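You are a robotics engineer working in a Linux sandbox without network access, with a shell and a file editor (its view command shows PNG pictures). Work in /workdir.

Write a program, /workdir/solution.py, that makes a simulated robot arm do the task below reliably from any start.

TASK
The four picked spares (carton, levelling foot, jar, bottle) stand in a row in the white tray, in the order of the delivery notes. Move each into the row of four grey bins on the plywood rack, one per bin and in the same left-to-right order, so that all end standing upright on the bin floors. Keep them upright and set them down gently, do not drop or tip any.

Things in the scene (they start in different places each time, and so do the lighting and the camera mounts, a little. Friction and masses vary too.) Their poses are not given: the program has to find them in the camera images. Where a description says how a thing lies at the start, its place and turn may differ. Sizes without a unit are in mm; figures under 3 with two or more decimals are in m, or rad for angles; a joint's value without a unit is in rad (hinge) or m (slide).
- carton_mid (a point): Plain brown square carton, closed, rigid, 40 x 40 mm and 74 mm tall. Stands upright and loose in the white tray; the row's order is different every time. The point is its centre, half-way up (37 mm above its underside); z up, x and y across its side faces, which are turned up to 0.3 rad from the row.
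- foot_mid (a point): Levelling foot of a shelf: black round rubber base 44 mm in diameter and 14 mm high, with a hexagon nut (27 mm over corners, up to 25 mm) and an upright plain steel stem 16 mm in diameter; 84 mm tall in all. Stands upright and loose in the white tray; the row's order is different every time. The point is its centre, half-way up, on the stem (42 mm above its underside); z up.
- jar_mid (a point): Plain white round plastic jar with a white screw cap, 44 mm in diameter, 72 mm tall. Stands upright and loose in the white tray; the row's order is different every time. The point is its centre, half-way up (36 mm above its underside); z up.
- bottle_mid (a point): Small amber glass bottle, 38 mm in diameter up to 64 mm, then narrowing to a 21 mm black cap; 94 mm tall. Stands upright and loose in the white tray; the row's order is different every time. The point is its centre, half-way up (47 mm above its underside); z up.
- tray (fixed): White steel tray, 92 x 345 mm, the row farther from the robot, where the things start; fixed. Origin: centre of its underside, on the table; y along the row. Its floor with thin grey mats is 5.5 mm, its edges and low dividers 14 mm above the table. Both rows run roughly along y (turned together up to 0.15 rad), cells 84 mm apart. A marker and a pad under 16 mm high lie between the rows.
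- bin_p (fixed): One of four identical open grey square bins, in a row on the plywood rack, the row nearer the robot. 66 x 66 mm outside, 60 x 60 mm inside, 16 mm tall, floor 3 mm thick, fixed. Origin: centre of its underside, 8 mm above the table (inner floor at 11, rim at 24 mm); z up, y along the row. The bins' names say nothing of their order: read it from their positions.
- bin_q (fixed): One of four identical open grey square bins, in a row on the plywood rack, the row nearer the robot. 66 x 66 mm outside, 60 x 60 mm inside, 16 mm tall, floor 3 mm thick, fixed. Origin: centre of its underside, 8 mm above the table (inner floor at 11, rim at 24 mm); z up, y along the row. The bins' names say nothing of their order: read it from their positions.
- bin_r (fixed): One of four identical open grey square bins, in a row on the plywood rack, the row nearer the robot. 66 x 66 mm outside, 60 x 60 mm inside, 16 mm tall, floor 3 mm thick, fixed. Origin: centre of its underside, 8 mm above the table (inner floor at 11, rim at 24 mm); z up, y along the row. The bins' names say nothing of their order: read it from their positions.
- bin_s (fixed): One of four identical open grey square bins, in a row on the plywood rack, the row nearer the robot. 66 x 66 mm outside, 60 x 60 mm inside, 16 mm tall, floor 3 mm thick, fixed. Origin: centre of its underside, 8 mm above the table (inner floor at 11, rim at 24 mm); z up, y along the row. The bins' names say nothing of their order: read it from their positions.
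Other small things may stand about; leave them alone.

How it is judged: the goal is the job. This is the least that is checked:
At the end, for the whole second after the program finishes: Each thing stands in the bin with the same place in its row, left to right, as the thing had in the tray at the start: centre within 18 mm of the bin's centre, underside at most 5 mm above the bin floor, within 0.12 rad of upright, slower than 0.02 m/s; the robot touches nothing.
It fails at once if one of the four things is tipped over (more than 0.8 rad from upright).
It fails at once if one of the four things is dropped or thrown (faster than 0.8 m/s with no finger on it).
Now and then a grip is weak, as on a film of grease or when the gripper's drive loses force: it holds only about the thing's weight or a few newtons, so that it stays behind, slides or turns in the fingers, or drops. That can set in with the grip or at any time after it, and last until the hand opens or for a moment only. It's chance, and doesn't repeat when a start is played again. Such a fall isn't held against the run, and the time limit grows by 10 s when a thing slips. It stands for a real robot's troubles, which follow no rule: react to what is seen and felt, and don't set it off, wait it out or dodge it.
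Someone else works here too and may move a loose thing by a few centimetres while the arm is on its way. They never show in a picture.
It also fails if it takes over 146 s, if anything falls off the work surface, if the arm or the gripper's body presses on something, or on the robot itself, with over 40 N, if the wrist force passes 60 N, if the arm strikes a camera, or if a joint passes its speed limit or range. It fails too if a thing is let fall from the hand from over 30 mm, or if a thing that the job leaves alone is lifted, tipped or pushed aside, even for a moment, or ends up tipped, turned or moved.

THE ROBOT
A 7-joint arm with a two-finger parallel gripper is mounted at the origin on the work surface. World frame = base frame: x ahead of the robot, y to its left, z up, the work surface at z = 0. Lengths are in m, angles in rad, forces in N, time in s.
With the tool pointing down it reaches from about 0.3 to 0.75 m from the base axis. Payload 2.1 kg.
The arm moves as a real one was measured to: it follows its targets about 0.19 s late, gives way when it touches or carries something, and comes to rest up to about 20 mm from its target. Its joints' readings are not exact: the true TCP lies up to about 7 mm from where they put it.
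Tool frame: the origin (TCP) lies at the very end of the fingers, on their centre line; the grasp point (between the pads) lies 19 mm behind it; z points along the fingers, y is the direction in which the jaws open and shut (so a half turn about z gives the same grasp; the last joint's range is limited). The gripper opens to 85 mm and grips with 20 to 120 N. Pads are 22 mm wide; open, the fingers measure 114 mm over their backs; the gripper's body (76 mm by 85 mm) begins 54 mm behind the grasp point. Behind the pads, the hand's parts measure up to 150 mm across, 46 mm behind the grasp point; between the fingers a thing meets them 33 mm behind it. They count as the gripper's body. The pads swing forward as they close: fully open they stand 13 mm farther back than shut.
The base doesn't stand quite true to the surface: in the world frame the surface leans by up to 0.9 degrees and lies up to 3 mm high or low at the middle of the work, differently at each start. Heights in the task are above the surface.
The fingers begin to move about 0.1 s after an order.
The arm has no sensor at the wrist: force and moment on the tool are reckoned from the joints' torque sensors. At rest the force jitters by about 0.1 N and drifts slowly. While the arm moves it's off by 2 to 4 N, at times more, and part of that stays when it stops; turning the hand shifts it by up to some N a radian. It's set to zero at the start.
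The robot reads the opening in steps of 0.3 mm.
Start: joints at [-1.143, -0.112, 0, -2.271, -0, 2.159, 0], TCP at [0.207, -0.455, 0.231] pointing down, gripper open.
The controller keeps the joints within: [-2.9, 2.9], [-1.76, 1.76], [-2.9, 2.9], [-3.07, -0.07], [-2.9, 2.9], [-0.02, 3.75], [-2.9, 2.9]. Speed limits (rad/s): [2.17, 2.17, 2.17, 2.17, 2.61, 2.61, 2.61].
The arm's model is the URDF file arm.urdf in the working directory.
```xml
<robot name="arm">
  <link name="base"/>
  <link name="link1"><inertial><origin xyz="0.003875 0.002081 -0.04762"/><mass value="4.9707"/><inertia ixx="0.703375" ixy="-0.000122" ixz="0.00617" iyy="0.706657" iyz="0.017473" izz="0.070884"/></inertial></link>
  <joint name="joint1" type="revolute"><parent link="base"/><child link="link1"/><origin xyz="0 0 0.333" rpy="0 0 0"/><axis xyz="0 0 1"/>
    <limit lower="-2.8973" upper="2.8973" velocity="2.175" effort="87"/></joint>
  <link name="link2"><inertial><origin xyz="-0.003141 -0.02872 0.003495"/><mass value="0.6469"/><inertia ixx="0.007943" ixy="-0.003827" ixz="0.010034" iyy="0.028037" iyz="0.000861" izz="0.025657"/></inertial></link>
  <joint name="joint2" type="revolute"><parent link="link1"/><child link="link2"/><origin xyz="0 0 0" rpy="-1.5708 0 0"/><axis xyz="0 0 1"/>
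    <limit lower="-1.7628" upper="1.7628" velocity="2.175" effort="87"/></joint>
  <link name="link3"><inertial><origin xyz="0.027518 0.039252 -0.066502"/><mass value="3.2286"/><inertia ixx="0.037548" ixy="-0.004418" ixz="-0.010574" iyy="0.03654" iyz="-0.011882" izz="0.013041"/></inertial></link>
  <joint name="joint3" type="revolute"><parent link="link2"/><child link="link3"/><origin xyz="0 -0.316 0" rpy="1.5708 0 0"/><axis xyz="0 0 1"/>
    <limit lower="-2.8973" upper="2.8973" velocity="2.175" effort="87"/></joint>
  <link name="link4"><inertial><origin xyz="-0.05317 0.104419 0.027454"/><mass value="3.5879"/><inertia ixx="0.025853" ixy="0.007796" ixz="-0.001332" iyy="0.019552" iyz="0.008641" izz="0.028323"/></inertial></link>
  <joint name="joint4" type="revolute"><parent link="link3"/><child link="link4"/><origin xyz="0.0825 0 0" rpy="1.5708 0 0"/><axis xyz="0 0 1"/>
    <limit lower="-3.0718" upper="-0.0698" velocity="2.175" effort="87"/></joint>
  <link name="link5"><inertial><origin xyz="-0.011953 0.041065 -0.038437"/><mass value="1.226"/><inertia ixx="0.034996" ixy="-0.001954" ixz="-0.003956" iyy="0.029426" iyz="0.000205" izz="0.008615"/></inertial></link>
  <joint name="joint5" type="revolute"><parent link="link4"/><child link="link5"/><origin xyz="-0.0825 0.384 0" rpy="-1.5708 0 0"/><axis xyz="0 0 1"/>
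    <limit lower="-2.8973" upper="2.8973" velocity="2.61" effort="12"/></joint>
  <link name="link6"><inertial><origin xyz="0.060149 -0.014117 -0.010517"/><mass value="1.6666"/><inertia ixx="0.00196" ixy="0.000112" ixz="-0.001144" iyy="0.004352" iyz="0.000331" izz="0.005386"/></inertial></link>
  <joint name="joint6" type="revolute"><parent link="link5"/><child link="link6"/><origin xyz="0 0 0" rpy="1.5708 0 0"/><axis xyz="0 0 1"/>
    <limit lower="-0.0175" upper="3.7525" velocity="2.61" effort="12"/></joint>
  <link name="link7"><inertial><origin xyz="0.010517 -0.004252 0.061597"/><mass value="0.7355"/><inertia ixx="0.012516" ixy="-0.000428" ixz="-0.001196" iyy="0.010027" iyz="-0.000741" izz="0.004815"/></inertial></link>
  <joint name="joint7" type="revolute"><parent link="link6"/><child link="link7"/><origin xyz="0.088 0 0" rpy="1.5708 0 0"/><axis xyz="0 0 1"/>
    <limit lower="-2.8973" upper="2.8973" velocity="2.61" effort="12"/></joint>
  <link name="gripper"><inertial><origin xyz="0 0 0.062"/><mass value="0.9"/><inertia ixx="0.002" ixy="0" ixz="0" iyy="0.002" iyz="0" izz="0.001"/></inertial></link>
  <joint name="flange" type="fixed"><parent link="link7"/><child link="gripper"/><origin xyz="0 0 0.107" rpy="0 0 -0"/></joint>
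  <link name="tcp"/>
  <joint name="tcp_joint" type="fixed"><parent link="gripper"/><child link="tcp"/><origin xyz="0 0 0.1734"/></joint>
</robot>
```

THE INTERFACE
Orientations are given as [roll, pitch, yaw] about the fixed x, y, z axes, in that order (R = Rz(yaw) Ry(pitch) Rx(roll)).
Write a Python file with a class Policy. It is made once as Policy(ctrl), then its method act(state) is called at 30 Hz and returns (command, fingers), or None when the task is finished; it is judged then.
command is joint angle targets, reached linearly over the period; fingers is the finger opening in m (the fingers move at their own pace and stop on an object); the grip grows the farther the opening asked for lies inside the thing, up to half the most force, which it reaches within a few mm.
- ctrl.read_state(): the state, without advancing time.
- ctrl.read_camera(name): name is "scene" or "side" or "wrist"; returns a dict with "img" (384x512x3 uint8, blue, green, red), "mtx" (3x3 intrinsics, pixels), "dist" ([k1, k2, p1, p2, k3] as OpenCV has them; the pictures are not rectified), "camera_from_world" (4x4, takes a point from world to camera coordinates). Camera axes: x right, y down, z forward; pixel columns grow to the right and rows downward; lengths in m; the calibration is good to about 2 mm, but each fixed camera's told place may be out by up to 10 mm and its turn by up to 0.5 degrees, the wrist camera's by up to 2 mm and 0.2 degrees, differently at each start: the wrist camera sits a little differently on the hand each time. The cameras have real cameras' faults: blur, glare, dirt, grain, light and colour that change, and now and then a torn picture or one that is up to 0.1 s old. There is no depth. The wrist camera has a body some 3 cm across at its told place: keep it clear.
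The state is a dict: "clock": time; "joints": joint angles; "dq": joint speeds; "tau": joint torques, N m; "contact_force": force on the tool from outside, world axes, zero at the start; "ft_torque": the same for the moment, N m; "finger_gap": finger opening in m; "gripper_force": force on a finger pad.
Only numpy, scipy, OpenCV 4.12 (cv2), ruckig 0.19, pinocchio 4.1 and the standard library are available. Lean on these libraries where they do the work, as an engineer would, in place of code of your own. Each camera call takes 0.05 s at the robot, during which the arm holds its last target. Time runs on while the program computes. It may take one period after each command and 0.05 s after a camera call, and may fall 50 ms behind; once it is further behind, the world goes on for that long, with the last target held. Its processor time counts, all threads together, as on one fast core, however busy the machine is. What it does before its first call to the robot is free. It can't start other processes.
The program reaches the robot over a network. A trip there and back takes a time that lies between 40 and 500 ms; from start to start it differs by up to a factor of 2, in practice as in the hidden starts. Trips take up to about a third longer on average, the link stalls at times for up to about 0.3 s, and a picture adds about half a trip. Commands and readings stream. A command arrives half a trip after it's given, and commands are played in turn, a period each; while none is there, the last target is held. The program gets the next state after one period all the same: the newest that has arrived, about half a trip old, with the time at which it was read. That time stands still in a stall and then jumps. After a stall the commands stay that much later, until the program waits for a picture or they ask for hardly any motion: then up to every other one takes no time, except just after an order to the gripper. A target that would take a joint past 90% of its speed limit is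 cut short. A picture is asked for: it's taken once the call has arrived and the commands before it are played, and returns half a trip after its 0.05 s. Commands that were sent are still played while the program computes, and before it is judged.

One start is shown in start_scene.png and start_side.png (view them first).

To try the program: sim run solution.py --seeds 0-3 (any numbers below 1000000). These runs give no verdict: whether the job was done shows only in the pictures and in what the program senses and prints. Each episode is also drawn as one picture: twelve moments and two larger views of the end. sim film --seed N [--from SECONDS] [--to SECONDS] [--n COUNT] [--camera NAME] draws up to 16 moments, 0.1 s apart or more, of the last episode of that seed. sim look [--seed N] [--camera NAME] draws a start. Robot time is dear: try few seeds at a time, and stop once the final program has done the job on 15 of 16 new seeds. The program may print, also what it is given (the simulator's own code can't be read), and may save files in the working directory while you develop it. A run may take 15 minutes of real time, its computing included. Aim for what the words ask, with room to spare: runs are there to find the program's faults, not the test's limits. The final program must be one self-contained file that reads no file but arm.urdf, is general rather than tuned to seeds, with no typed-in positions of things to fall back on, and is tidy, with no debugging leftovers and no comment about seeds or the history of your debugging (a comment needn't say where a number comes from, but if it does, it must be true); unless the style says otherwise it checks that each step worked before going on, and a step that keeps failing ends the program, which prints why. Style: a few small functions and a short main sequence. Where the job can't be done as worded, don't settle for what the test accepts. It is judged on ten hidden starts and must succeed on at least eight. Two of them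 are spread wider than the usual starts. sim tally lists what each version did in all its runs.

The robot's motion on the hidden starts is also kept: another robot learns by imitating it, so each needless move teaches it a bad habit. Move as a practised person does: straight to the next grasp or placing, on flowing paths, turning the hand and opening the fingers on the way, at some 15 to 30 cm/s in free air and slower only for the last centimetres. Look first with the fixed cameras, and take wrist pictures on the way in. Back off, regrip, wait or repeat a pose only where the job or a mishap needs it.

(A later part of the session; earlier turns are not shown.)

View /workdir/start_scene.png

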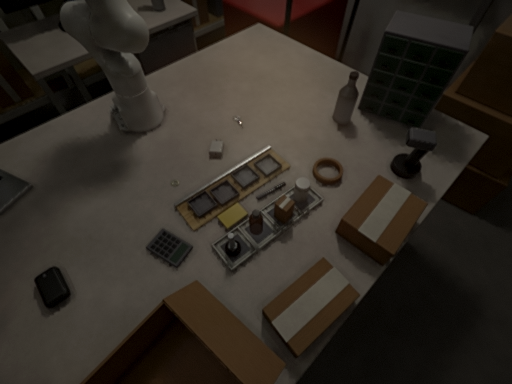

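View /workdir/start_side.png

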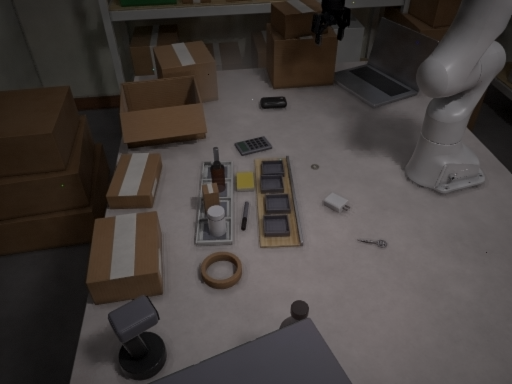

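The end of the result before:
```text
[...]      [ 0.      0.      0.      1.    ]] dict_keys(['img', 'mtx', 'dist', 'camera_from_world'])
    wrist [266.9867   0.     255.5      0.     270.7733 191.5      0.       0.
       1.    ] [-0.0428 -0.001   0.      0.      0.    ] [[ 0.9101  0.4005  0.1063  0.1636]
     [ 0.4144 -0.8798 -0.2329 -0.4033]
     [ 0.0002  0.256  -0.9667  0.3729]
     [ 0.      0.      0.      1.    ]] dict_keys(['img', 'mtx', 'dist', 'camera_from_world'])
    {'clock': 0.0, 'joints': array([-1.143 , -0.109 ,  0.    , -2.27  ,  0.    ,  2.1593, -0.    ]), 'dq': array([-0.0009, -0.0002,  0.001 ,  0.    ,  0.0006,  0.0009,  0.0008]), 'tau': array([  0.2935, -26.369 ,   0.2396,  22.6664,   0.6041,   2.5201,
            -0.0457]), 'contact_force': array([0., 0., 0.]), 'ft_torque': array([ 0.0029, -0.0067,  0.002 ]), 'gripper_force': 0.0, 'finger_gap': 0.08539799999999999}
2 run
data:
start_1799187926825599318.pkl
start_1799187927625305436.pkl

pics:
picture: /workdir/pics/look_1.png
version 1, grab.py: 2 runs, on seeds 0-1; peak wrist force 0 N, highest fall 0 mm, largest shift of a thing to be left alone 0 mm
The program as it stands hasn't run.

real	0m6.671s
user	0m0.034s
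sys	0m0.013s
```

```bash
cd /workdir; cat > view.py <<'E'
import pickle,glob,cv2,numpy as np,sys
def ortho(c,z,x0=.3,x1=.8,y0=-.3,y1=.3,res=.001):
    X,Y=np.meshgrid(np.arange(x0,x1,res),np.arange(y0,y1,res),indexing='ij')
    P=np.stack([X,Y,np.full_like(X,z)],-1).reshape(-1,3)
    T=c['camera_from_world']
    p=P@T[:3,:3].T+T[:3,3]
    uv=cv2.projectPoints(p,np.zeros(3),np.zeros(3),c['mtx'],np.array(c['dist']))[0].reshape(X.shape+(2,)).astype('f4')
    im=cv2.remap(c['img'],uv[...,0],uv[...,1],cv2.INTER_CUBIC)
    return np.clip(im*(220/np.percentile(im,99)),0,255).astype('u1')
if __name__=='__main__':
    rows=[]
    for f in sorted(glob.glob('data/start_*'))[int(sys.argv[1]):int(sys.argv[2])]:
        d=pickle.load(open(f,'rb'))
        rows.append(np.hstack([ortho(d[n],.02) for n in('scene','side')]))
    cv2.imwrite('v.png',np.vstack(rows))
E
python3 view.py 0 2
```

View /workdir/v.png

View /workdir/pics/look_1.png

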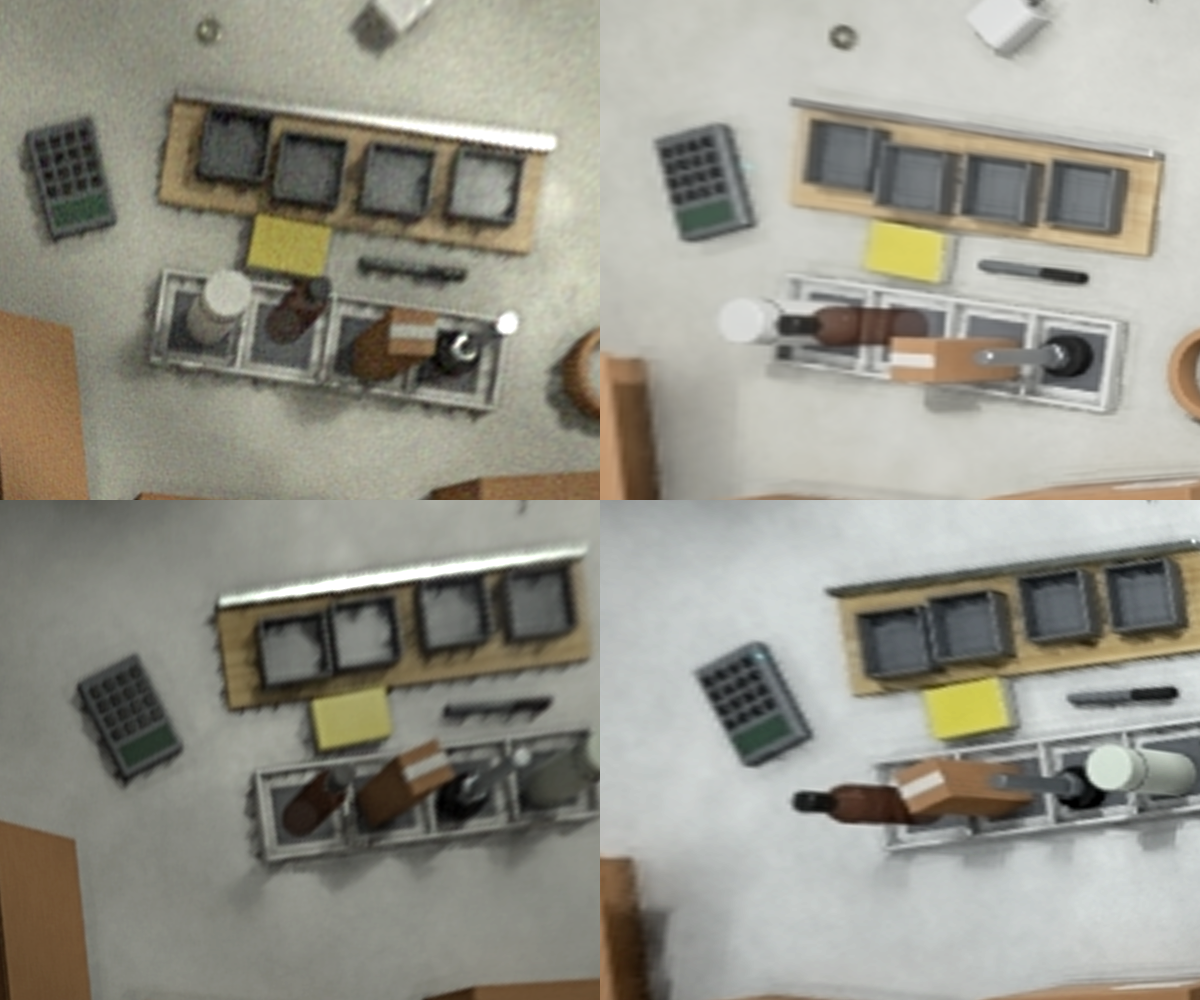

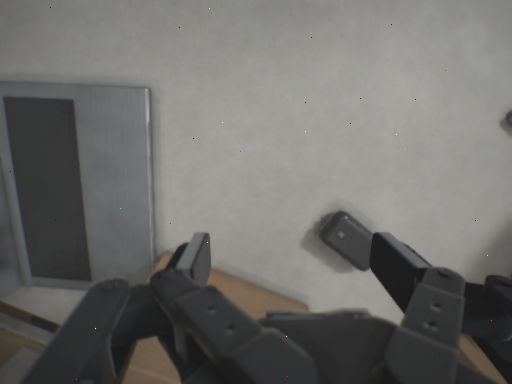

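```bash
cd /workdir; cat > survey.py <<'E'
import numpy as np, pickle, time, cv2, pinocchio as pin
cv2.setNumThreads(1)
DT=1/30
def project(c,P):
    T=c['camera_from_world']; p=P@T[:3,:3].T+T[:3,3]
    xy=p[...,:2]/p[...,2:]; r2=(xy**2).sum(-1,keepdims=True); k=c['dist']
    return xy*(1+k[0]*r2+k[1]*r2**2)*np.diag(c['mtx'])[:2]+c['mtx'][:2,2]
def feat(c):
    im=c['img'].astype('f4')+4; L=np.log(im)
    return np.dstack([L.mean(2),L[...,2]-L[...,0]])
def rot(a): return np.array([[np.cos(a),-np.sin(a)],[np.sin(a),np.cos(a)]])
def find_rack(cs):
    res=.004
    G=np.stack(np.meshgrid(np.arange(.2,.85,res),np.arange(-.5,.5,res),indexing='ij'),-1)
    u,v=np.meshgrid(np.arange(-14,15)*res,np.arange(-52,53)*res,indexing='ij')
    t=np.zeros(u.shape+(2,),'f4'); t[(abs(u)<.05)&(abs(v)<.185)]=(-.2,.6)
    for k in range(4): t[(abs(u)<.034)&(abs(v-(k-1.5)*.084)<.034)]=(-.7,0)
    best=(-1,)
    F=[feat(c) for c in cs]
    for a in np.arange(-.27,.28,.03):
        W=G@rot(a).T; P=np.dstack([W,np.full(W.shape[:2],.015)])
        o=sum(cv2.remap(f,project(c,P).astype('f4'),None,cv2.INTER_LINEAR,borderMode=cv2.BORDER_REPLICATE) for f,c in zip(F,cs))
        s=cv2.matchTemplate(o,t,cv2.TM_CCOEFF_NORMED); i,j=np.unravel_index(s.argmax(),s.shape)
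        if s.max()>best[0]: best=(s.max(),W[i+14,j+52],a)
    return best
class Policy:
    def __init__(s, ctrl):
        s.c=ctrl; s.m=pin.buildModelFromUrdf('arm.urdf'); s.d=s.m.createData(); s.f=s.m.getFrameId('tcp'); s.g=s.main(); s.log=[]
    def ik(s,p,q):
        R=pin.rpy.rpyToMatrix(np.pi,0,p[3])
        for _ in range(3):
            J=pin.computeFrameJacobian(s.m,s.d,q,s.f,pin.LOCAL_WORLD_ALIGNED); pin.framesForwardKinematics(s.m,s.d,q); M=s.d.oMf[s.f]
            J[:,2]=0
            q=q+np.linalg.pinv(J)@np.r_[p[:3]-M.translation,pin.log3(R@M.rotation.T)]
        return q
    def move(s,p,T):
        p0=s.p; n=int(T/DT)
        for i in range(1,n+1):
            x=i/n; s.p=p0+(p-p0)*(10*x**3-15*x**4+6*x**5); s.q=s.ik(s.p,s.q); yield
    def main(s):
        D={n:s.c.read_camera(n) for n in('scene','side')}; D['w']=[]
        t=time.process_time(); sc,c,a=find_rack([D['scene'],D['side']]); print(sc,c,a,time.process_time()-t)
        s.q=s.st['joints'].copy(); pin.framesForwardKinematics(s.m,s.d,s.q); s.p=np.r_[s.d.oMf[s.f].translation,-1.143]
        for (u,v,z,T) in [(.14,-.17,.19,2.2),(.165,-.126,.135,.8),(0,-.126,.09,1.2),(.165,-.042,.135,1.2),(.165,.042,.135,.9),(.165,.126,.135,.9)]:
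            yield from s.move(np.r_[c+rot(a)@[u,v],z,a-np.pi/2],T)
            for _ in range(10): yield
            w=s.c.read_camera('wrist'); w['st']=s.c.read_state(); D['w'].append(w)
        D['log']=s.log
        pickle.dump(D,open('data/sv_%d.pkl'%time.time_ns(),'wb'))
    def act(s, st):
        s.st=st
        try: next(s.g)
        except StopIteration: return None
        s.log.append((st,s.q.copy(),s.p.copy()))
        return s.q,.085
E
python3 -c "
from survey import *
import glob
for f in sorted(glob.glob('data/start*')):
    d=pickle.load(open(f,'rb'));t=time.time();print(find_rack([d['scene'],d['side']]),time.time()-t)
" && sim run survey.py --seeds 2-5
```

```text
(np.float32(0.5357045), array([0.47369686, 0.05610063]), np.float64(-0.18000000000000002)) 0.16666126251220703
(np.float32(0.498879), array([0.41857541, 0.11275915]), np.float64(0.17999999999999994)) 0.16248655319213867
seed 2: ran (12.89 s, 0.12 s of it while the program computed)
  peaks (forces smoothed over 0.04 s; joint_speed as a share of its limit): {'wrist_N': 1.5, 'joint_speed': 0.4}
  printed:
    0.5912938 [ 0.41473416 -0.12176853] -0.09000000000000002 0.17981010100000006
seed 3: ran (12.1 s, 0.12 s of it while the program computed)
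  peaks (forces smoothed over 0.04 s; joint_speed as a share of its limit): {'wrist_N': 1.48, 'joint_speed': 0.49}
  printed:
    0.57811743 [0.53467898 0.05206139] 0.02999999999999997 0.191517027
seed 4: ran (12.51 s, 0.14 s of it while the program computed)
  peaks (forces smoothed over 0.04 s; joint_speed as a share of its limit): {'wrist_N': 1.49, 'joint_speed': 0.48}
  printed:
    0.5312949 [ 0.50910017 -0.0041253 ] -0.15000000000000002 0.191473495
seed 5: ran (12.48 s, 0.16 s of it while the program computed)
  peaks (forces smoothed over 0.04 s; joint_speed as a share of its limit): {'wrist_N': 1.48, 'joint_speed': 0.51}
  printed:
    0.55350995 [0.48015609 0.06912403] -0.09000000000000002 0.19168236700000002
seed 2 drawn, picture: /workdir/pics/film_6_2.png
seed 3 drawn, picture: /workdir/pics/film_6_3.png
seed 4 drawn, picture: /workdir/pics/film_6_4.png
seed 5 drawn, picture: /workdir/pics/film_6_5.png
4 run
```

```bash
cd /workdir; python3 -c "
import pickle,glob,cv2,numpy as np
D=[pickle.load(open(f,'rb')) for f in sorted(glob.glob('data/sv*'))]
for k in (0,1):
  cv2.imwrite('v%d.png'%k,np.vstack([np.hstack([w['img'] for w in d['w'][j:j+3]]) for d in D[2*k:2*k+2] for j in (0,3)]))
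"
```

View /workdir/v0.png

View /workdir/v1.png

View /workdir/pics/film_6_2.png

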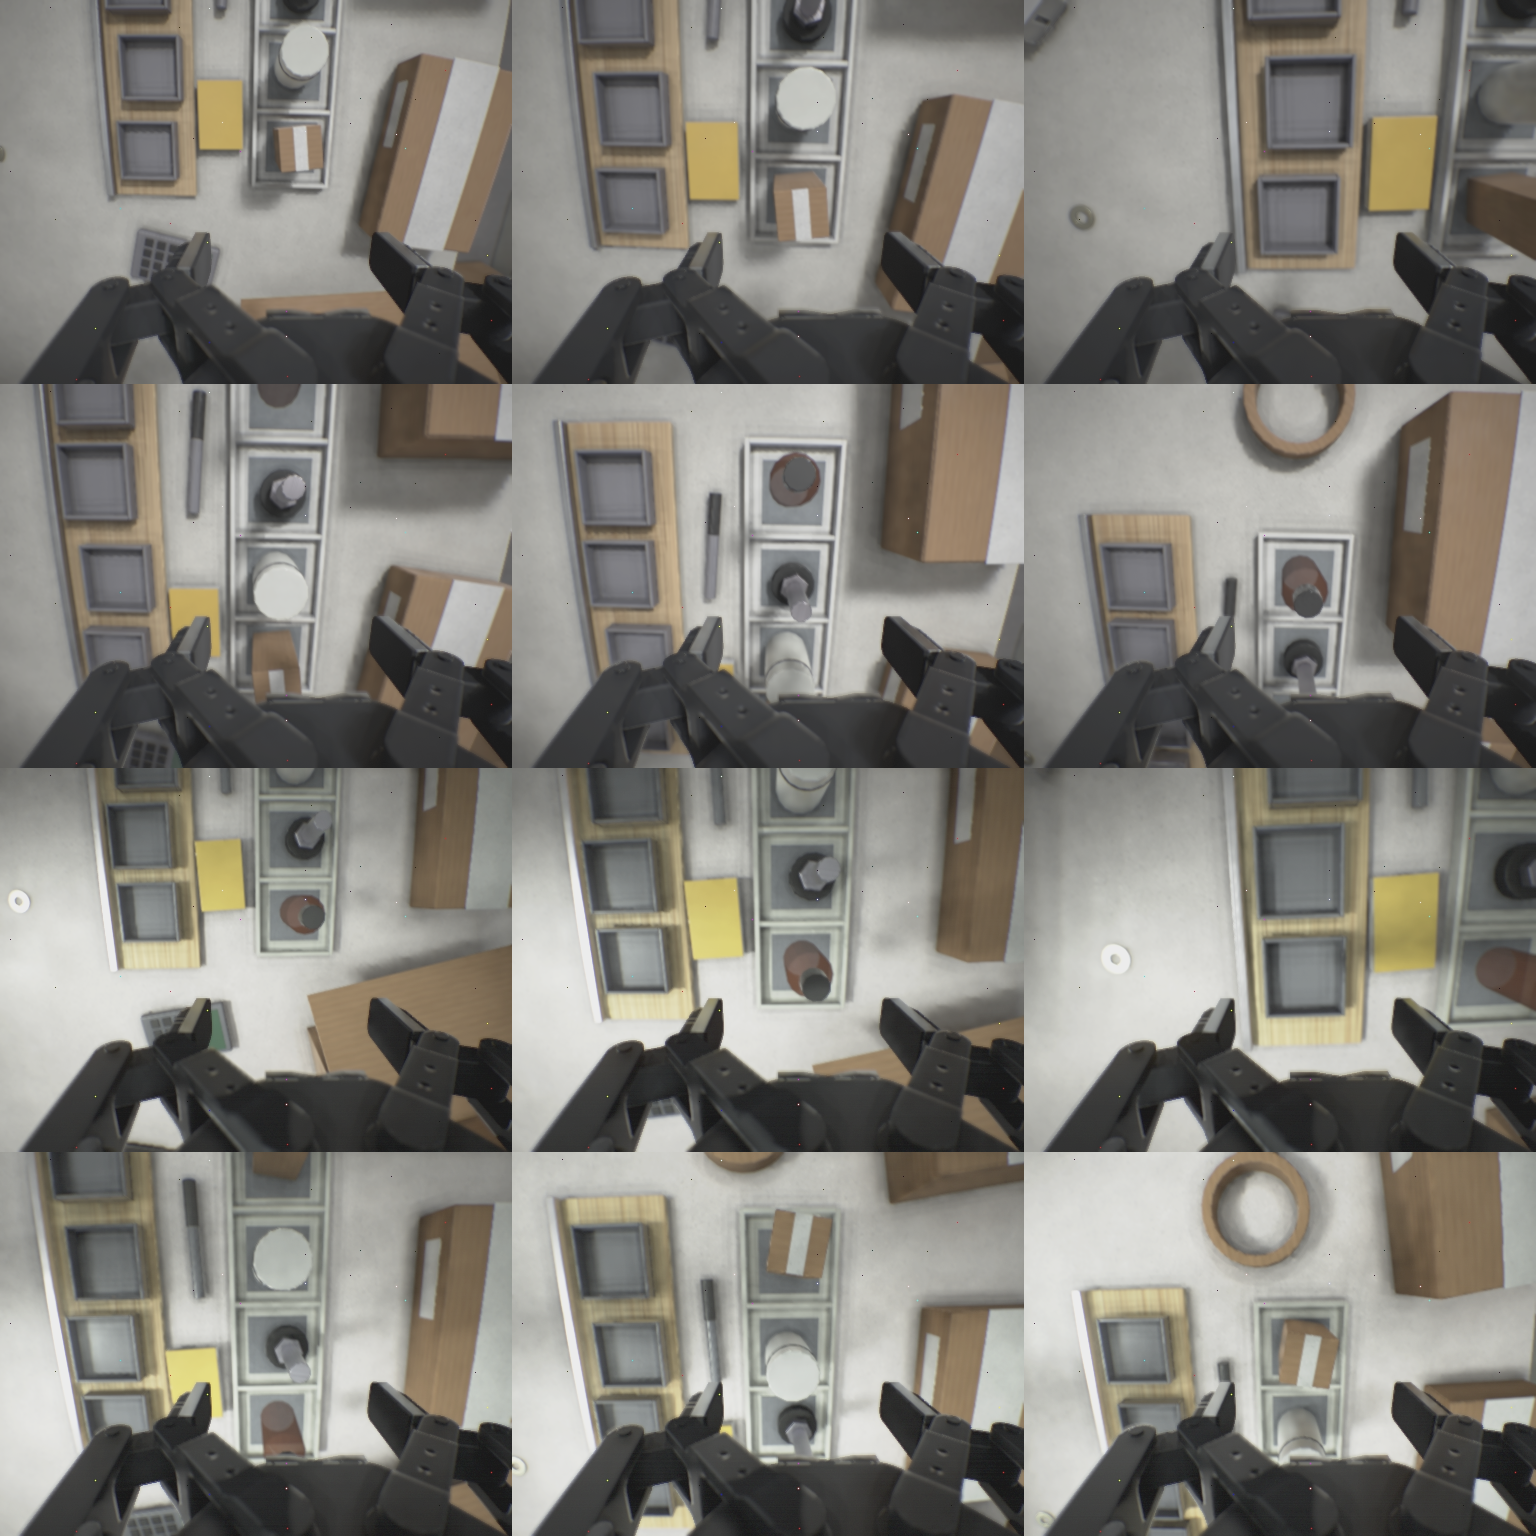

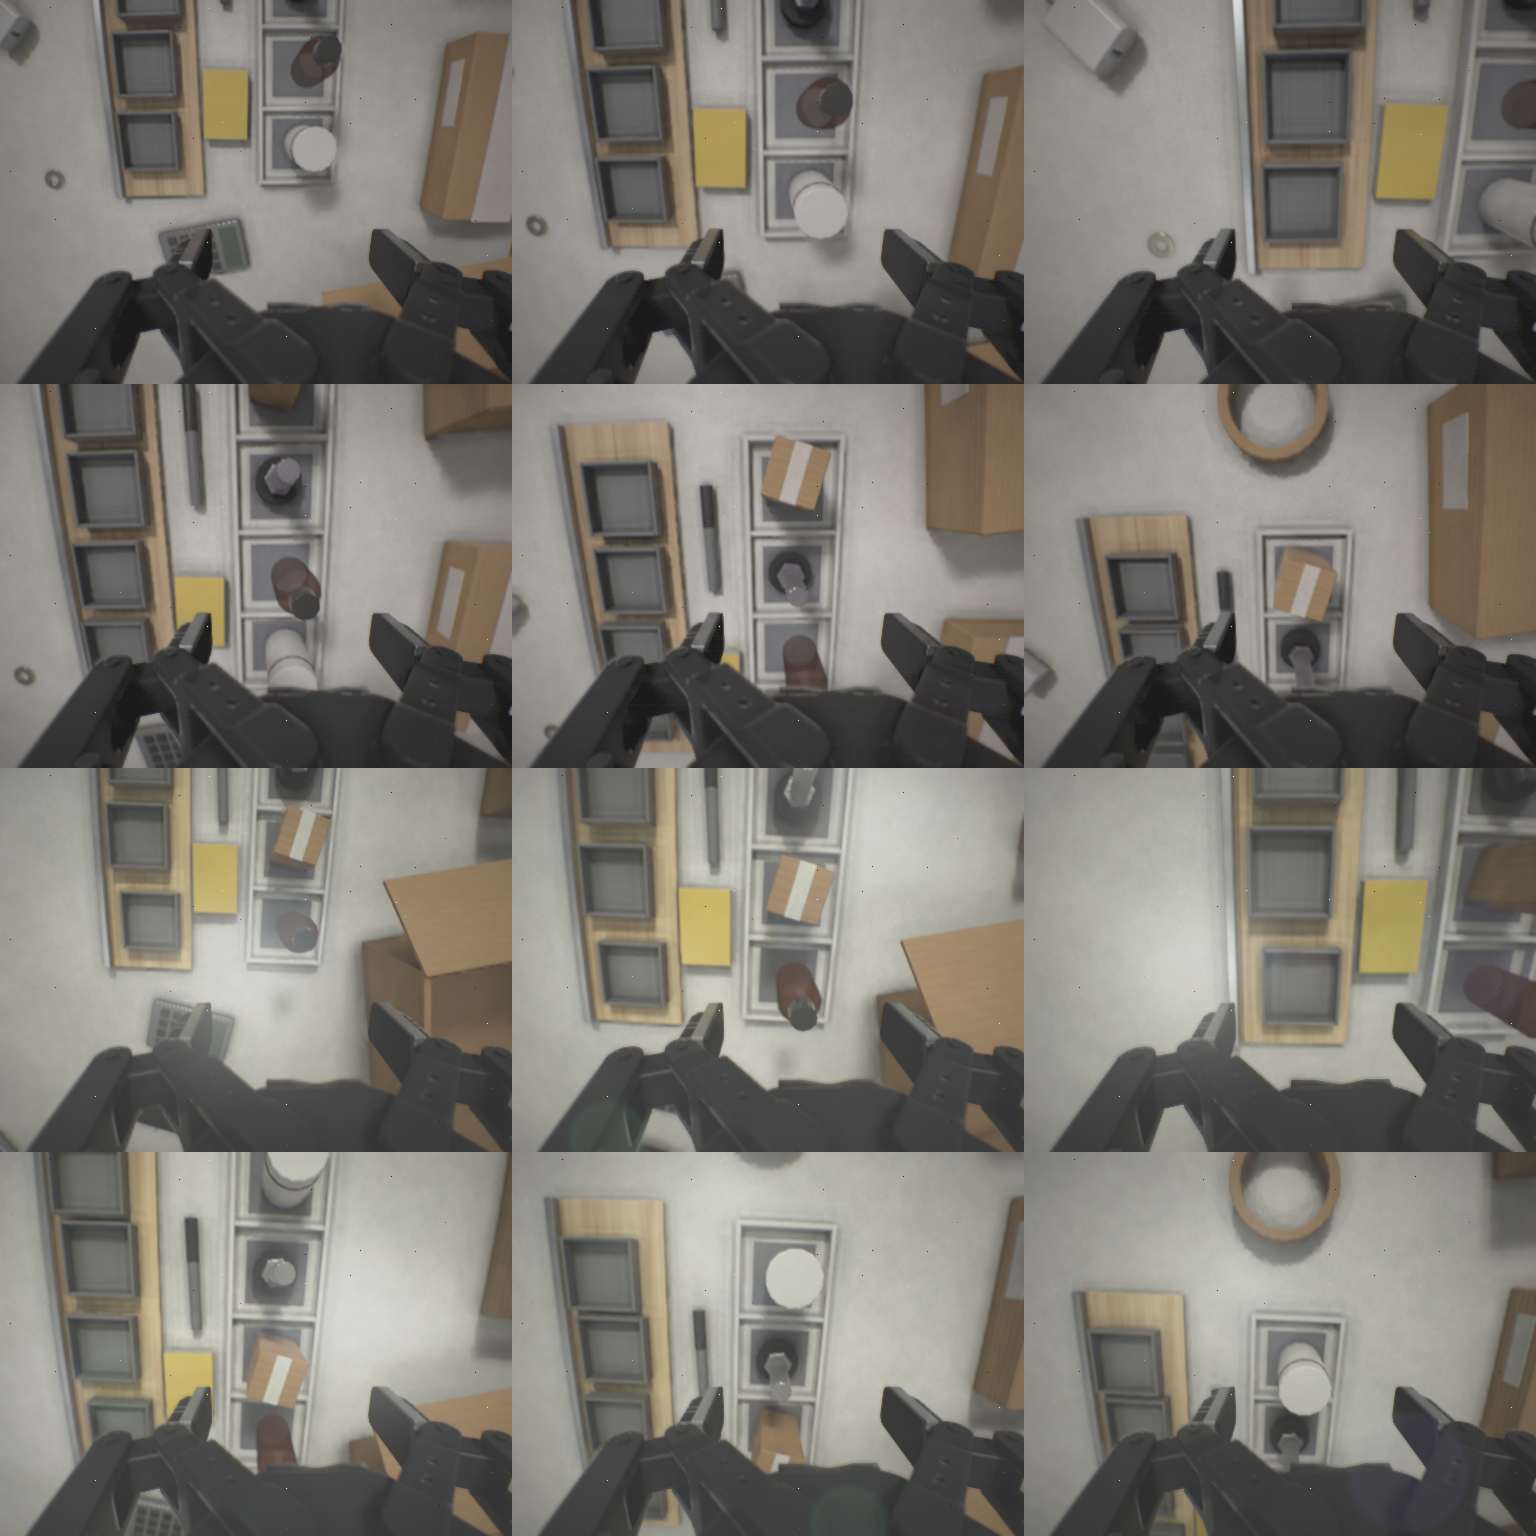

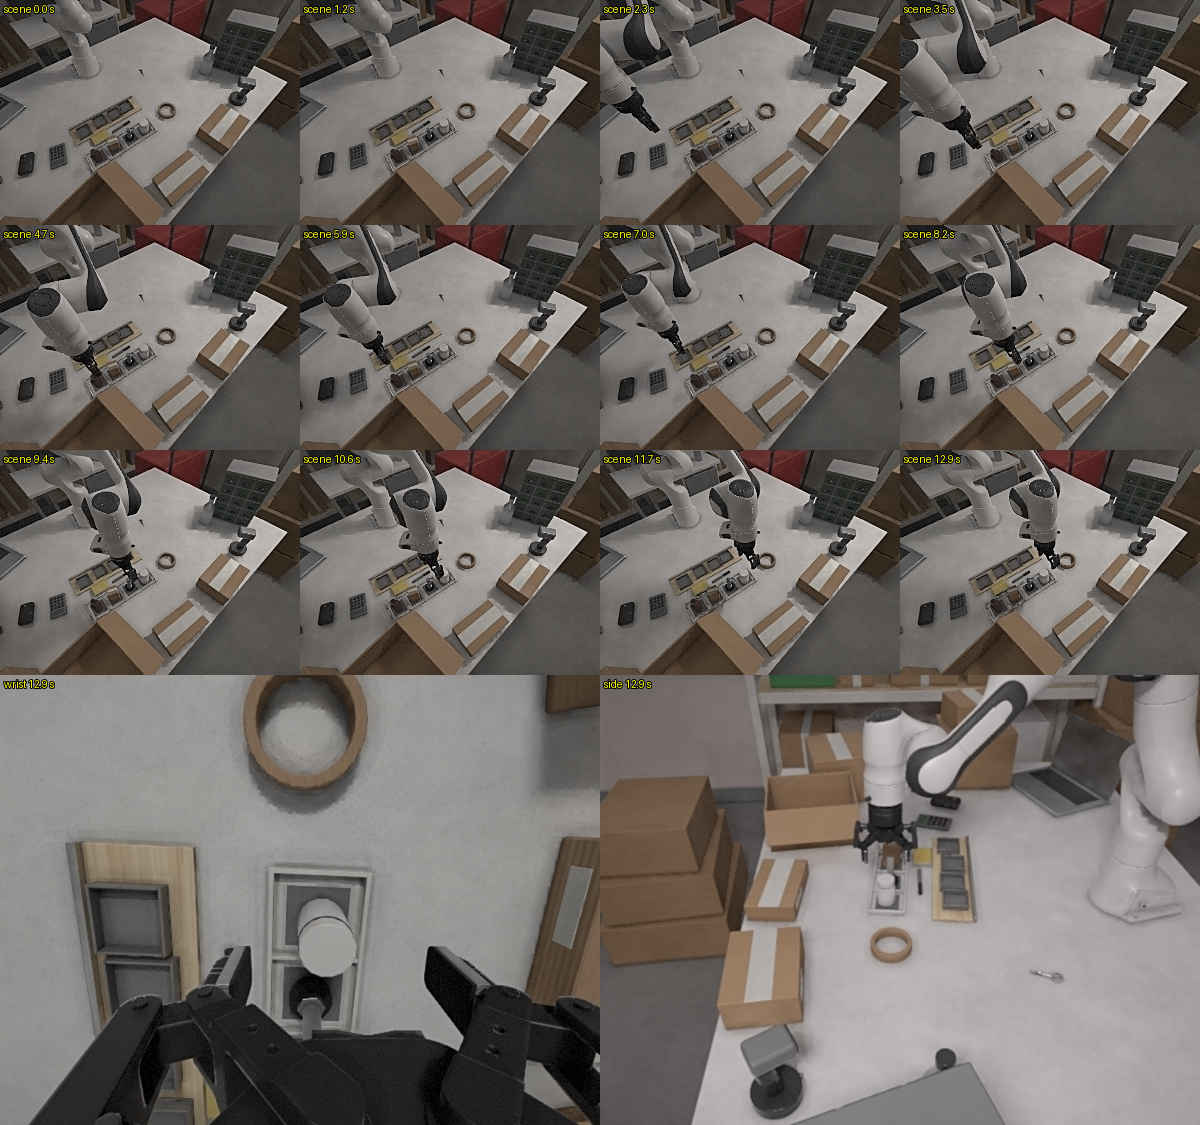

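```bash
cd /workdir; cat > plot.py <<'E'
import cv2,numpy as np
def plot(panels,fn,W=1500,H=150):
    out=[]
    for name,series in panels:
        im=np.full((H,W,3),255,'u1')
        t0=min(s[0].min() for s in series);t1=max(s[0].max() for s in series)
        lo=min(s[1].min() for s in series);hi=max(s[1].max() for s in series)+1e-9
        f=lambda t,y:np.c_[(t-t0)/(t1-t0)*W,H-5-(y-lo)/(hi-lo)*(H-10)].astype('i4')
        for k in range(int(t0)+1,int(t1)+1):
            x=int((k-t0)/(t1-t0)*W);cv2.line(im,(x,0),(x,H),(220,)*3);cv2.putText(im,str(k),(x,H-3),0,.35,(90,)*3)
        cv2.polylines(im,[f(np.array([t0,t1]),np.zeros(2))],0,(180,)*3)
        for (t,y),c in zip(series,[(0,0,255),(0,150,0),(255,0,0),(0,0,0)]): cv2.polylines(im,[f(t,y)],0,c,1,cv2.LINE_AA)
        cv2.putText(im,'%s [%.4g, %.4g]'%(name,lo,hi),(5,14),0,.5,(0,0,0)); im[-1]=0; out.append(im)
    cv2.imwrite(fn,np.vstack(out))
E
cat > dyn.py <<'E'
import pickle,glob,numpy as np,pinocchio as pin
from plot import plot
np.set_printoptions(precision=4,suppress=True,linewidth=150)
m=pin.buildModelFromUrdf('arm.urdf');dd=m.createData();f=m.getFrameId('tcp')
def fk(q): pin.framesForwardKinematics(m,dd,q); return dd.oMf[f].copy()
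for fn in sorted(glob.glob('data/sv*')):
    d=pickle.load(open(fn,'rb'));L=d['log']
    t=np.array([l[0]['clock'] for l in L]);q=np.array([l[0]['joints'] for l in L]);qc=np.array([l[1] for l in L]);dq=np.array([l[0]['dq'] for l in L])
    F=np.array([l[0]['contact_force'] for l in L])
    for i in np.where(np.diff(t)>.15)[0]:
        print(np.round(t[i+1]-t[i],3),(q[i+1]-qc[i])*1e3,(fk(q[i+1]).translation-L[i][2][:3])*1e3)
    for w in d['w'][:2]: print(np.linalg.inv(w['camera_from_world']@fk(w['st']['joints']).homogeneous)[:3].ravel())
    print(np.diff(t)[:60])
plot([('j%d err, dq*.19'%j,[(t,qc[:,j]-q[:,j]),(t,dq[:,j]*.3)]) for j in range(7)]+[('F',[(t,F[:,k]) for k in range(3)])],'v.png')
E
python3 dyn.py
```

View /workdir/v.png

```text
0.475 [-0.0434  1.2589 -0.0051  1.8458  0.0118 -2.3271 -0.0601] [-0.0184 -0.0127  0.0017]
0.217 [ -8.2507  -9.443    8.4449 -30.3364   0.0089  34.3278 -21.5267] [-0.7112  0.1703 -4.5966]
0.217 [ -5.7474  -4.3578   6.2772 -14.2365   0.0086  -5.7252 -19.5649] [-6.5515  0.96   -3.9069]
0.217 [  4.2467  28.5121   0.1991  31.0511   0.009  -25.8963  18.5312] [ 2.526   2.1125 -5.7005]
0.225 [ -1.9518  -8.1437   0.6044 -29.9621   0.0022  34.251  -21.8197] [-1.3011 -0.9724 -4.9216]
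0.217 [  1.0442 -10.3915   0.745  -31.6498   0.0065  33.2868 -18.6314] [-1.8973  0.9985 -4.205 ]
[ 0.0004  0.9662  0.2576 -0.0656 -1.      0.0004  0.0001  0.0186 -0.     -0.2576  0.9662 -0.142 ]
[ 0.0001  0.9664  0.2571 -0.0659 -1.     -0.0004  0.002   0.0191  0.002  -0.2571  0.9664 -0.1415]
[0.475  0.0333 0.0334 0.0333 0.0333 0.0334 0.0333 0.0333 0.0334 0.0333 0.0333 0.0334 0.0333 0.0333 0.0334 0.0333 0.0333 0.0334 0.0333 0.0333 0.0334
 0.0333 0.0333 0.0334 0.0333 0.0333 0.0334 0.0333 0.0333 0.0334 0.0333 0.0333 0.0334 0.0333 0.0333 0.0334 0.025  0.0416 0.0334 0.0333 0.0333 0.0334
 0.0333 0.0333 0.0334 0.0333 0.0333 0.0334 0.025  0.0416 0.0334 0.0333 0.0333 0.0334 0.0333 0.0333 0.0334 0.0333 0.0333 0.0334]
0.567 [-0.0413  1.2583 -0.0015  1.8457  0.009  -2.3341 -0.0688] [-0.0171 -0.0101  0.0014]
0.267 [ -7.9668  -8.4078   7.1367 -28.3909   0.0117  33.9941 -21.8208] [-1.0173 -0.1729 -4.5317]
0.233 [-16.8847 -37.1565   7.1374 -39.3427   0.0078 -15.8937 -29.9818] [-15.5275  -2.8026   5.7894]
0.283 [ -9.0392  -8.0526   7.0508 -15.6164   0.0094 -10.2473 -22.19  ] [-8.1883  0.6903 -2.4489]
0.267 [  3.5145  27.5971   0.477   28.8335   0.0083 -25.6019   4.0003] [ 2.176   1.5458 -5.3318]
0.267 [ -2.6745  -6.3796   0.6132 -27.2337   0.0105  33.6592 -22.1899] [-1.4469 -1.22   -4.9102]
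0.267 [  0.974   -9.4586   0.7805 -29.9796   0.0077  32.9085 -18.9225] [-1.957   1.1621 -4.1464]
[ 0.0003  0.9662  0.2576 -0.0655 -1.      0.0004 -0.      0.0186 -0.0001 -0.2576  0.9662 -0.1422]
[ 0.0004  0.9663  0.2575 -0.0656 -1.      0.0001  0.001   0.0188  0.0009 -0.2575  0.9663 -0.142 ]
[0.5667 0.0333 0.0333 0.0334 0.0333 0.0333 0.0334 0.0333 0.0333 0.0334 0.0333 0.0333 0.0334 0.0333 0.0333 0.0334 0.0333 0.0333 0.0334 0.0333 0.0333
 0.0334 0.0333 0.0333 0.0334 0.0333 0.0333 0.0334 0.0333 0.0333 0.0334 0.0333 0.0333 0.0334 0.0333 0.0333 0.0334 0.0333 0.0333 0.0334 0.0333 0.0333
 0.0334 0.0333 0.0333 0.0334 0.0333 0.0333 0.0334 0.0333 0.0333 0.0334 0.0333 0.0333 0.0334 0.0333 0.0333 0.0334 0.0333 0.0333]
0.567 [-0.0422  1.2781 -0.0007  1.8798  0.0091 -2.3543 -0.0652] [-0.0143 -0.0163  0.0052]
0.275 [ -9.6926  -7.0695   9.0677 -26.4802   0.0086  33.6164 -21.5671] [-0.9622 -0.0488 -4.6242]
0.283 [ -8.2722  -3.1394   7.9515 -12.1232   0.0074  -7.9992 -20.1804] [-7.1425  0.8351 -3.967 ]
0.267 [ -0.626   26.7459   3.4892  26.7751   0.0099 -25.3988 -12.547 ] [ 1.2894  1.2812 -4.9666]
0.267 [ -5.6497  -5.2134   3.4857 -25.503    0.01    33.1515 -22.3601] [-1.341  -1.3097 -4.8971]
0.258 [ -0.6898  -8.7347   2.3574 -28.7289   0.008   32.4545 -19.0994] [-2.2383  0.8275 -4.1221]
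[ 0.0003  0.9662  0.2577 -0.0655 -1.      0.0004 -0.0001  0.0186 -0.0002 -0.2577  0.9662 -0.1423]
[-0.      0.9663  0.2573 -0.0659 -1.     -0.0007  0.0026  0.0194  0.0027 -0.2573  0.9663 -0.1412]
[0.5667 0.0333 0.0417 0.0333 0.0333 0.025  0.0334 0.0333 0.0333 0.0417 0.0333 0.0334 0.0333 0.0333 0.0334 0.0333 0.0333 0.025  0.0417 0.0333 0.0334
 0.0333 0.025  0.0333 0.0417 0.025  0.0333 0.0334 0.0416 0.0334 0.0333 0.0333 0.0334 0.0333 0.0333 0.025  0.0417 0.025  0.0417 0.0333 0.0333 0.0334
 0.025  0.0333 0.0333 0.0417 0.025  0.0417 0.025  0.0416 0.0334 0.0333 0.025  0.0417 0.025  0.0416 0.0334 0.025  0.0416 0.025 ]
0.625 [-0.0308  1.2543 -0.0025  1.842   0.0049 -2.3437 -0.0596] [-0.0151 -0.0049  0.0009]
0.317 [ -7.2552  -7.6772   4.498  -26.3203   0.0073  32.5144 -22.7734] [-1.7055 -0.904  -4.2747]
0.317 [ -4.1299   2.688    4.1777  -4.7744   0.0108 -11.1304 -20.3017] [-5.281   2.6172 -4.6841]
0.325 [  3.5992  27.6577  -0.991   27.7595   0.0118 -23.9109  17.6722] [ 2.2247  0.0668 -4.9398]
0.325 [ -3.7334  -5.1772   2.1188 -24.4592   0.0102  34.0852 -21.9381] [-1.3263 -0.5304 -4.3161]
0.333 [ -0.2139  26.1417   1.674   17.9453   0.0077  16.6668 -19.2871] [ 8.0881 -0.3711 -6.4016]
[ 0.0004  0.9663  0.2575 -0.0656 -1.      0.0003  0.0001  0.0185  0.     -0.2575  0.9663 -0.1423]
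[ 0.0005  0.9663  0.2573 -0.0656 -1.      0.0003  0.0007  0.0187  0.0006 -0.2574  0.9663 -0.1421]
[0.625  0.0333 0.0334 0.0333 0.0333 0.025  0.0417 0.0333 0.0334 0.0333 0.0333 0.0334 0.0333 0.0333 0.0334 0.0333 0.0333 0.0334 0.0333 0.0333 0.025
 0.0417 0.0333 0.0334 0.0333 0.0333 0.0334 0.025  0.0416 0.0334 0.025  0.0416 0.025  0.0417 0.025  0.0417 0.0333 0.025  0.0417 0.0333 0.0333 0.0334
 0.0333 0.025  0.0333 0.0417 0.0333 0.0334 0.0333 0.0333 0.0334 0.0333 0.0333 0.0334 0.0333 0.0333 0.0334 0.0333 0.0333 0.0334]
```

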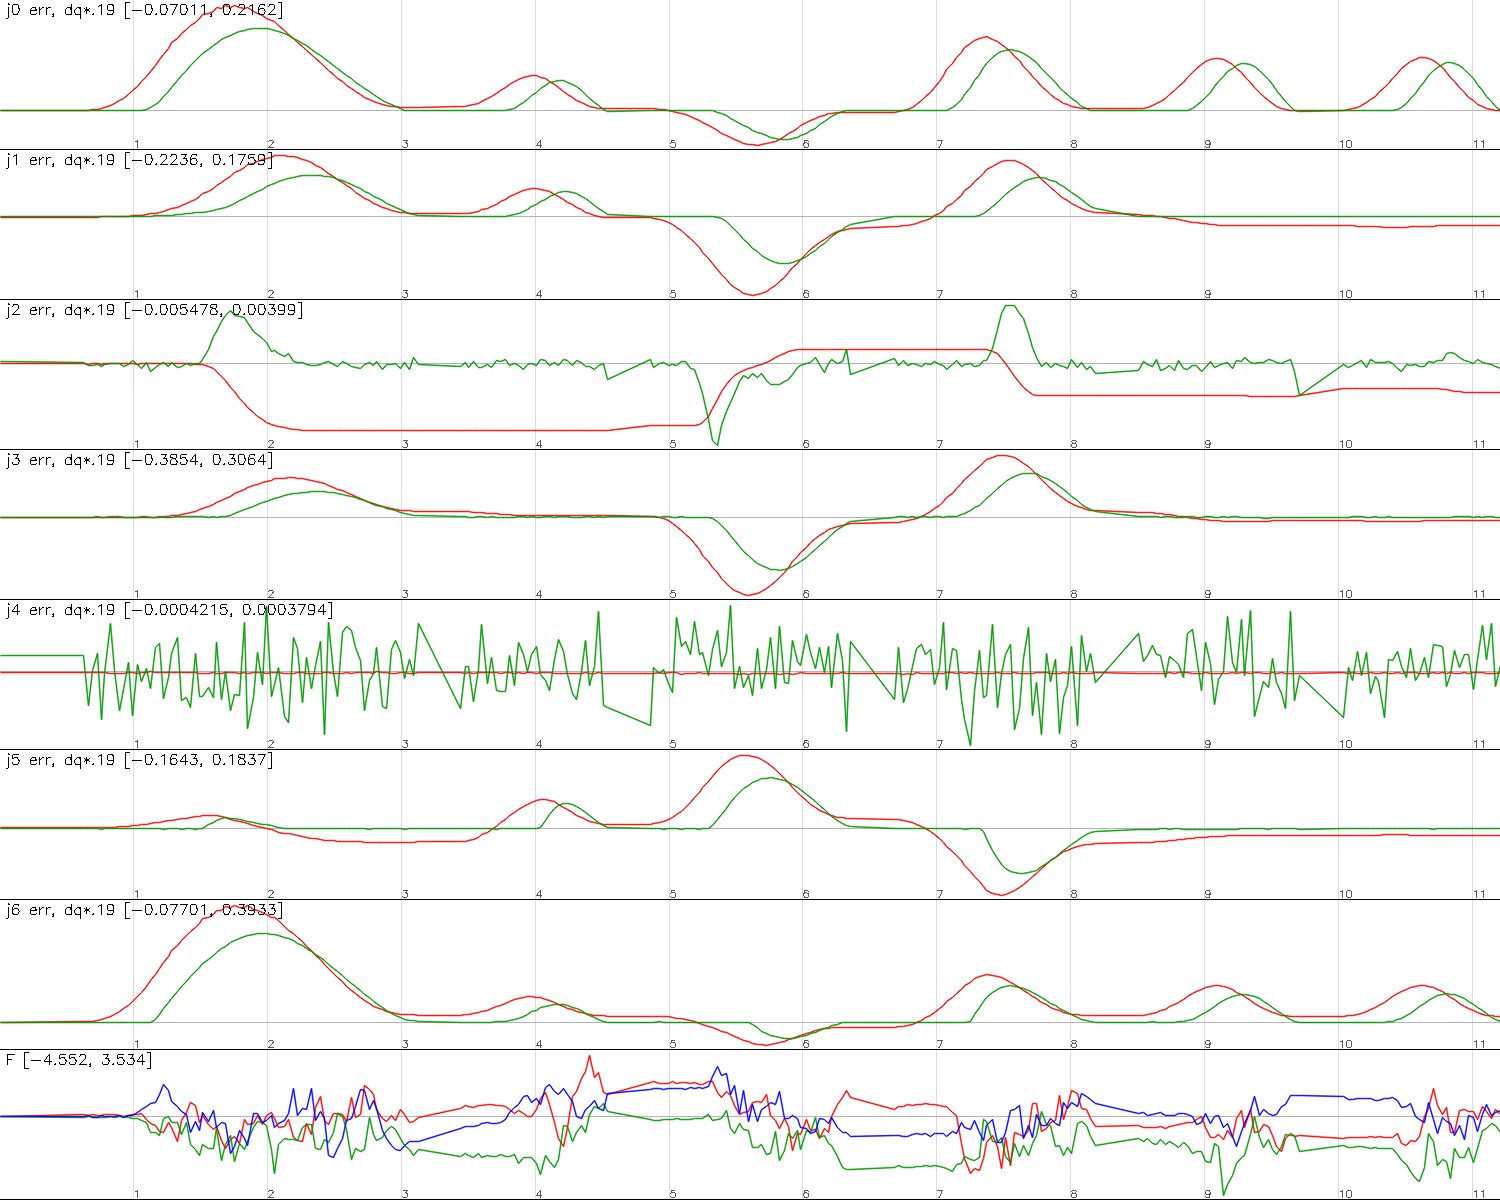

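```bash
cd /workdir; cat > dyn2.py <<'E'
import pickle,glob,numpy as np,pinocchio as pin
from plot import plot
from scipy.optimize import least_squares
from scipy.signal import savgol_filter
np.set_printoptions(precision=4,suppress=True,linewidth=150)
m=pin.buildModelFromUrdf('arm.urdf');dd=m.createData();f=m.getFrameId('gripper')
R=[]
for fn in sorted(glob.glob('data/sv*')):
    d=pickle.load(open(fn,'rb'));L=d['log'][1:]
    t=np.array([l[0]['clock'] for l in L]);q=np.array([l[0]['joints'] for l in L]);qc=np.array([l[1] for l in L]);dq=np.array([l[0]['dq'] for l in L])
    ok=np.ones(len(t),bool)
    for i in np.where((np.diff(t)>.06)|(np.diff(t)<.01))[0]: ok[max(i-2,0):i+6]=0
    if (np.diff(t)<.01).sum()>3: print('stall',fn); continue
    J=np.array([pin.computeFrameJacobian(m,dd,x,f,pin.LOCAL_WORLD_ALIGNED).copy() for x in q])
    a=savgol_filter(dq,5,2,deriv=1,delta=1/30,axis=0)
    I=np.array([pin.rnea(m,dd,x,v,aa).copy()-pin.computeGeneralizedGravity(m,dd,x) for x,v,aa in zip(q,dq,a)])
    R.append((t,q,qc,dq,a,J,I,ok))
def tor(x,k):
    t,q,qc,dq,a,J,I,ok=R[k]; n=np.arange(len(t))
    e=np.stack([np.interp(n-x[k],n,qc[:,j]) for j in range(7)],1)-q
    Kq=np.array([40,30,50,25,35,25,10.]);Kx=np.repeat(x[4:6],3);Dx=np.repeat(x[6:8],3)
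    return Kq*e+np.einsum('nij,i,nik,nk->nj',J,Kx,J,e)-np.einsum('nij,i,nik,nk->nj',J,Dx,J,dq)-x[8:15]*dq-I-x[29:36]*a
def res(x):
    return np.concatenate([((tor(x,k)-x[15:22]*np.sign(R[k][3])-x[22:29]))[(abs(R[k][3])>.02)&R[k][7][:,None]] for k in range(len(R))]+[1e-3*(x-x0)])
x0=np.r_[[5]*4,400,15,37,2,4,6,5,5,3,2,1,[.5]*7,[0]*7,[.1]*7]
s=least_squares(res,x0,loss='soft_l1',f_scale=.1);x=s.x
print(x[:4],x[4:8],x[8:15],x[15:22],x[22:29],x[29:],np.std(s.fun),sep='\n')
k=len(R)-1;T=tor(x,k);t=R[k][0]
plot([('j%d'%j,[(t,T[:,j]),(t,R[k][3][:,j])]) for j in range(7)],'v.png')
E
python3 dyn2.py
```

View /workdir/v.png

```text
stall data/sv_1799188065732292081.pkl
[5.6872 6.4637 7.7018 5.    ]
[329.4251  19.3158  29.0531   2.1099]
[ 5.6556  7.0884 -5.5562  5.6808  3.      2.4254  1.2387]
[0.6756 1.0176 0.9395 0.9174 0.5    0.8541 0.5138]
[ 0.046  -1.314   0.1167  0.5066 -0.      0.0611  0.0671]
[ 0.0579  0.299  -0.5351  0.1148  0.1     0.0865  0.0359]
0.21491791730329063
```

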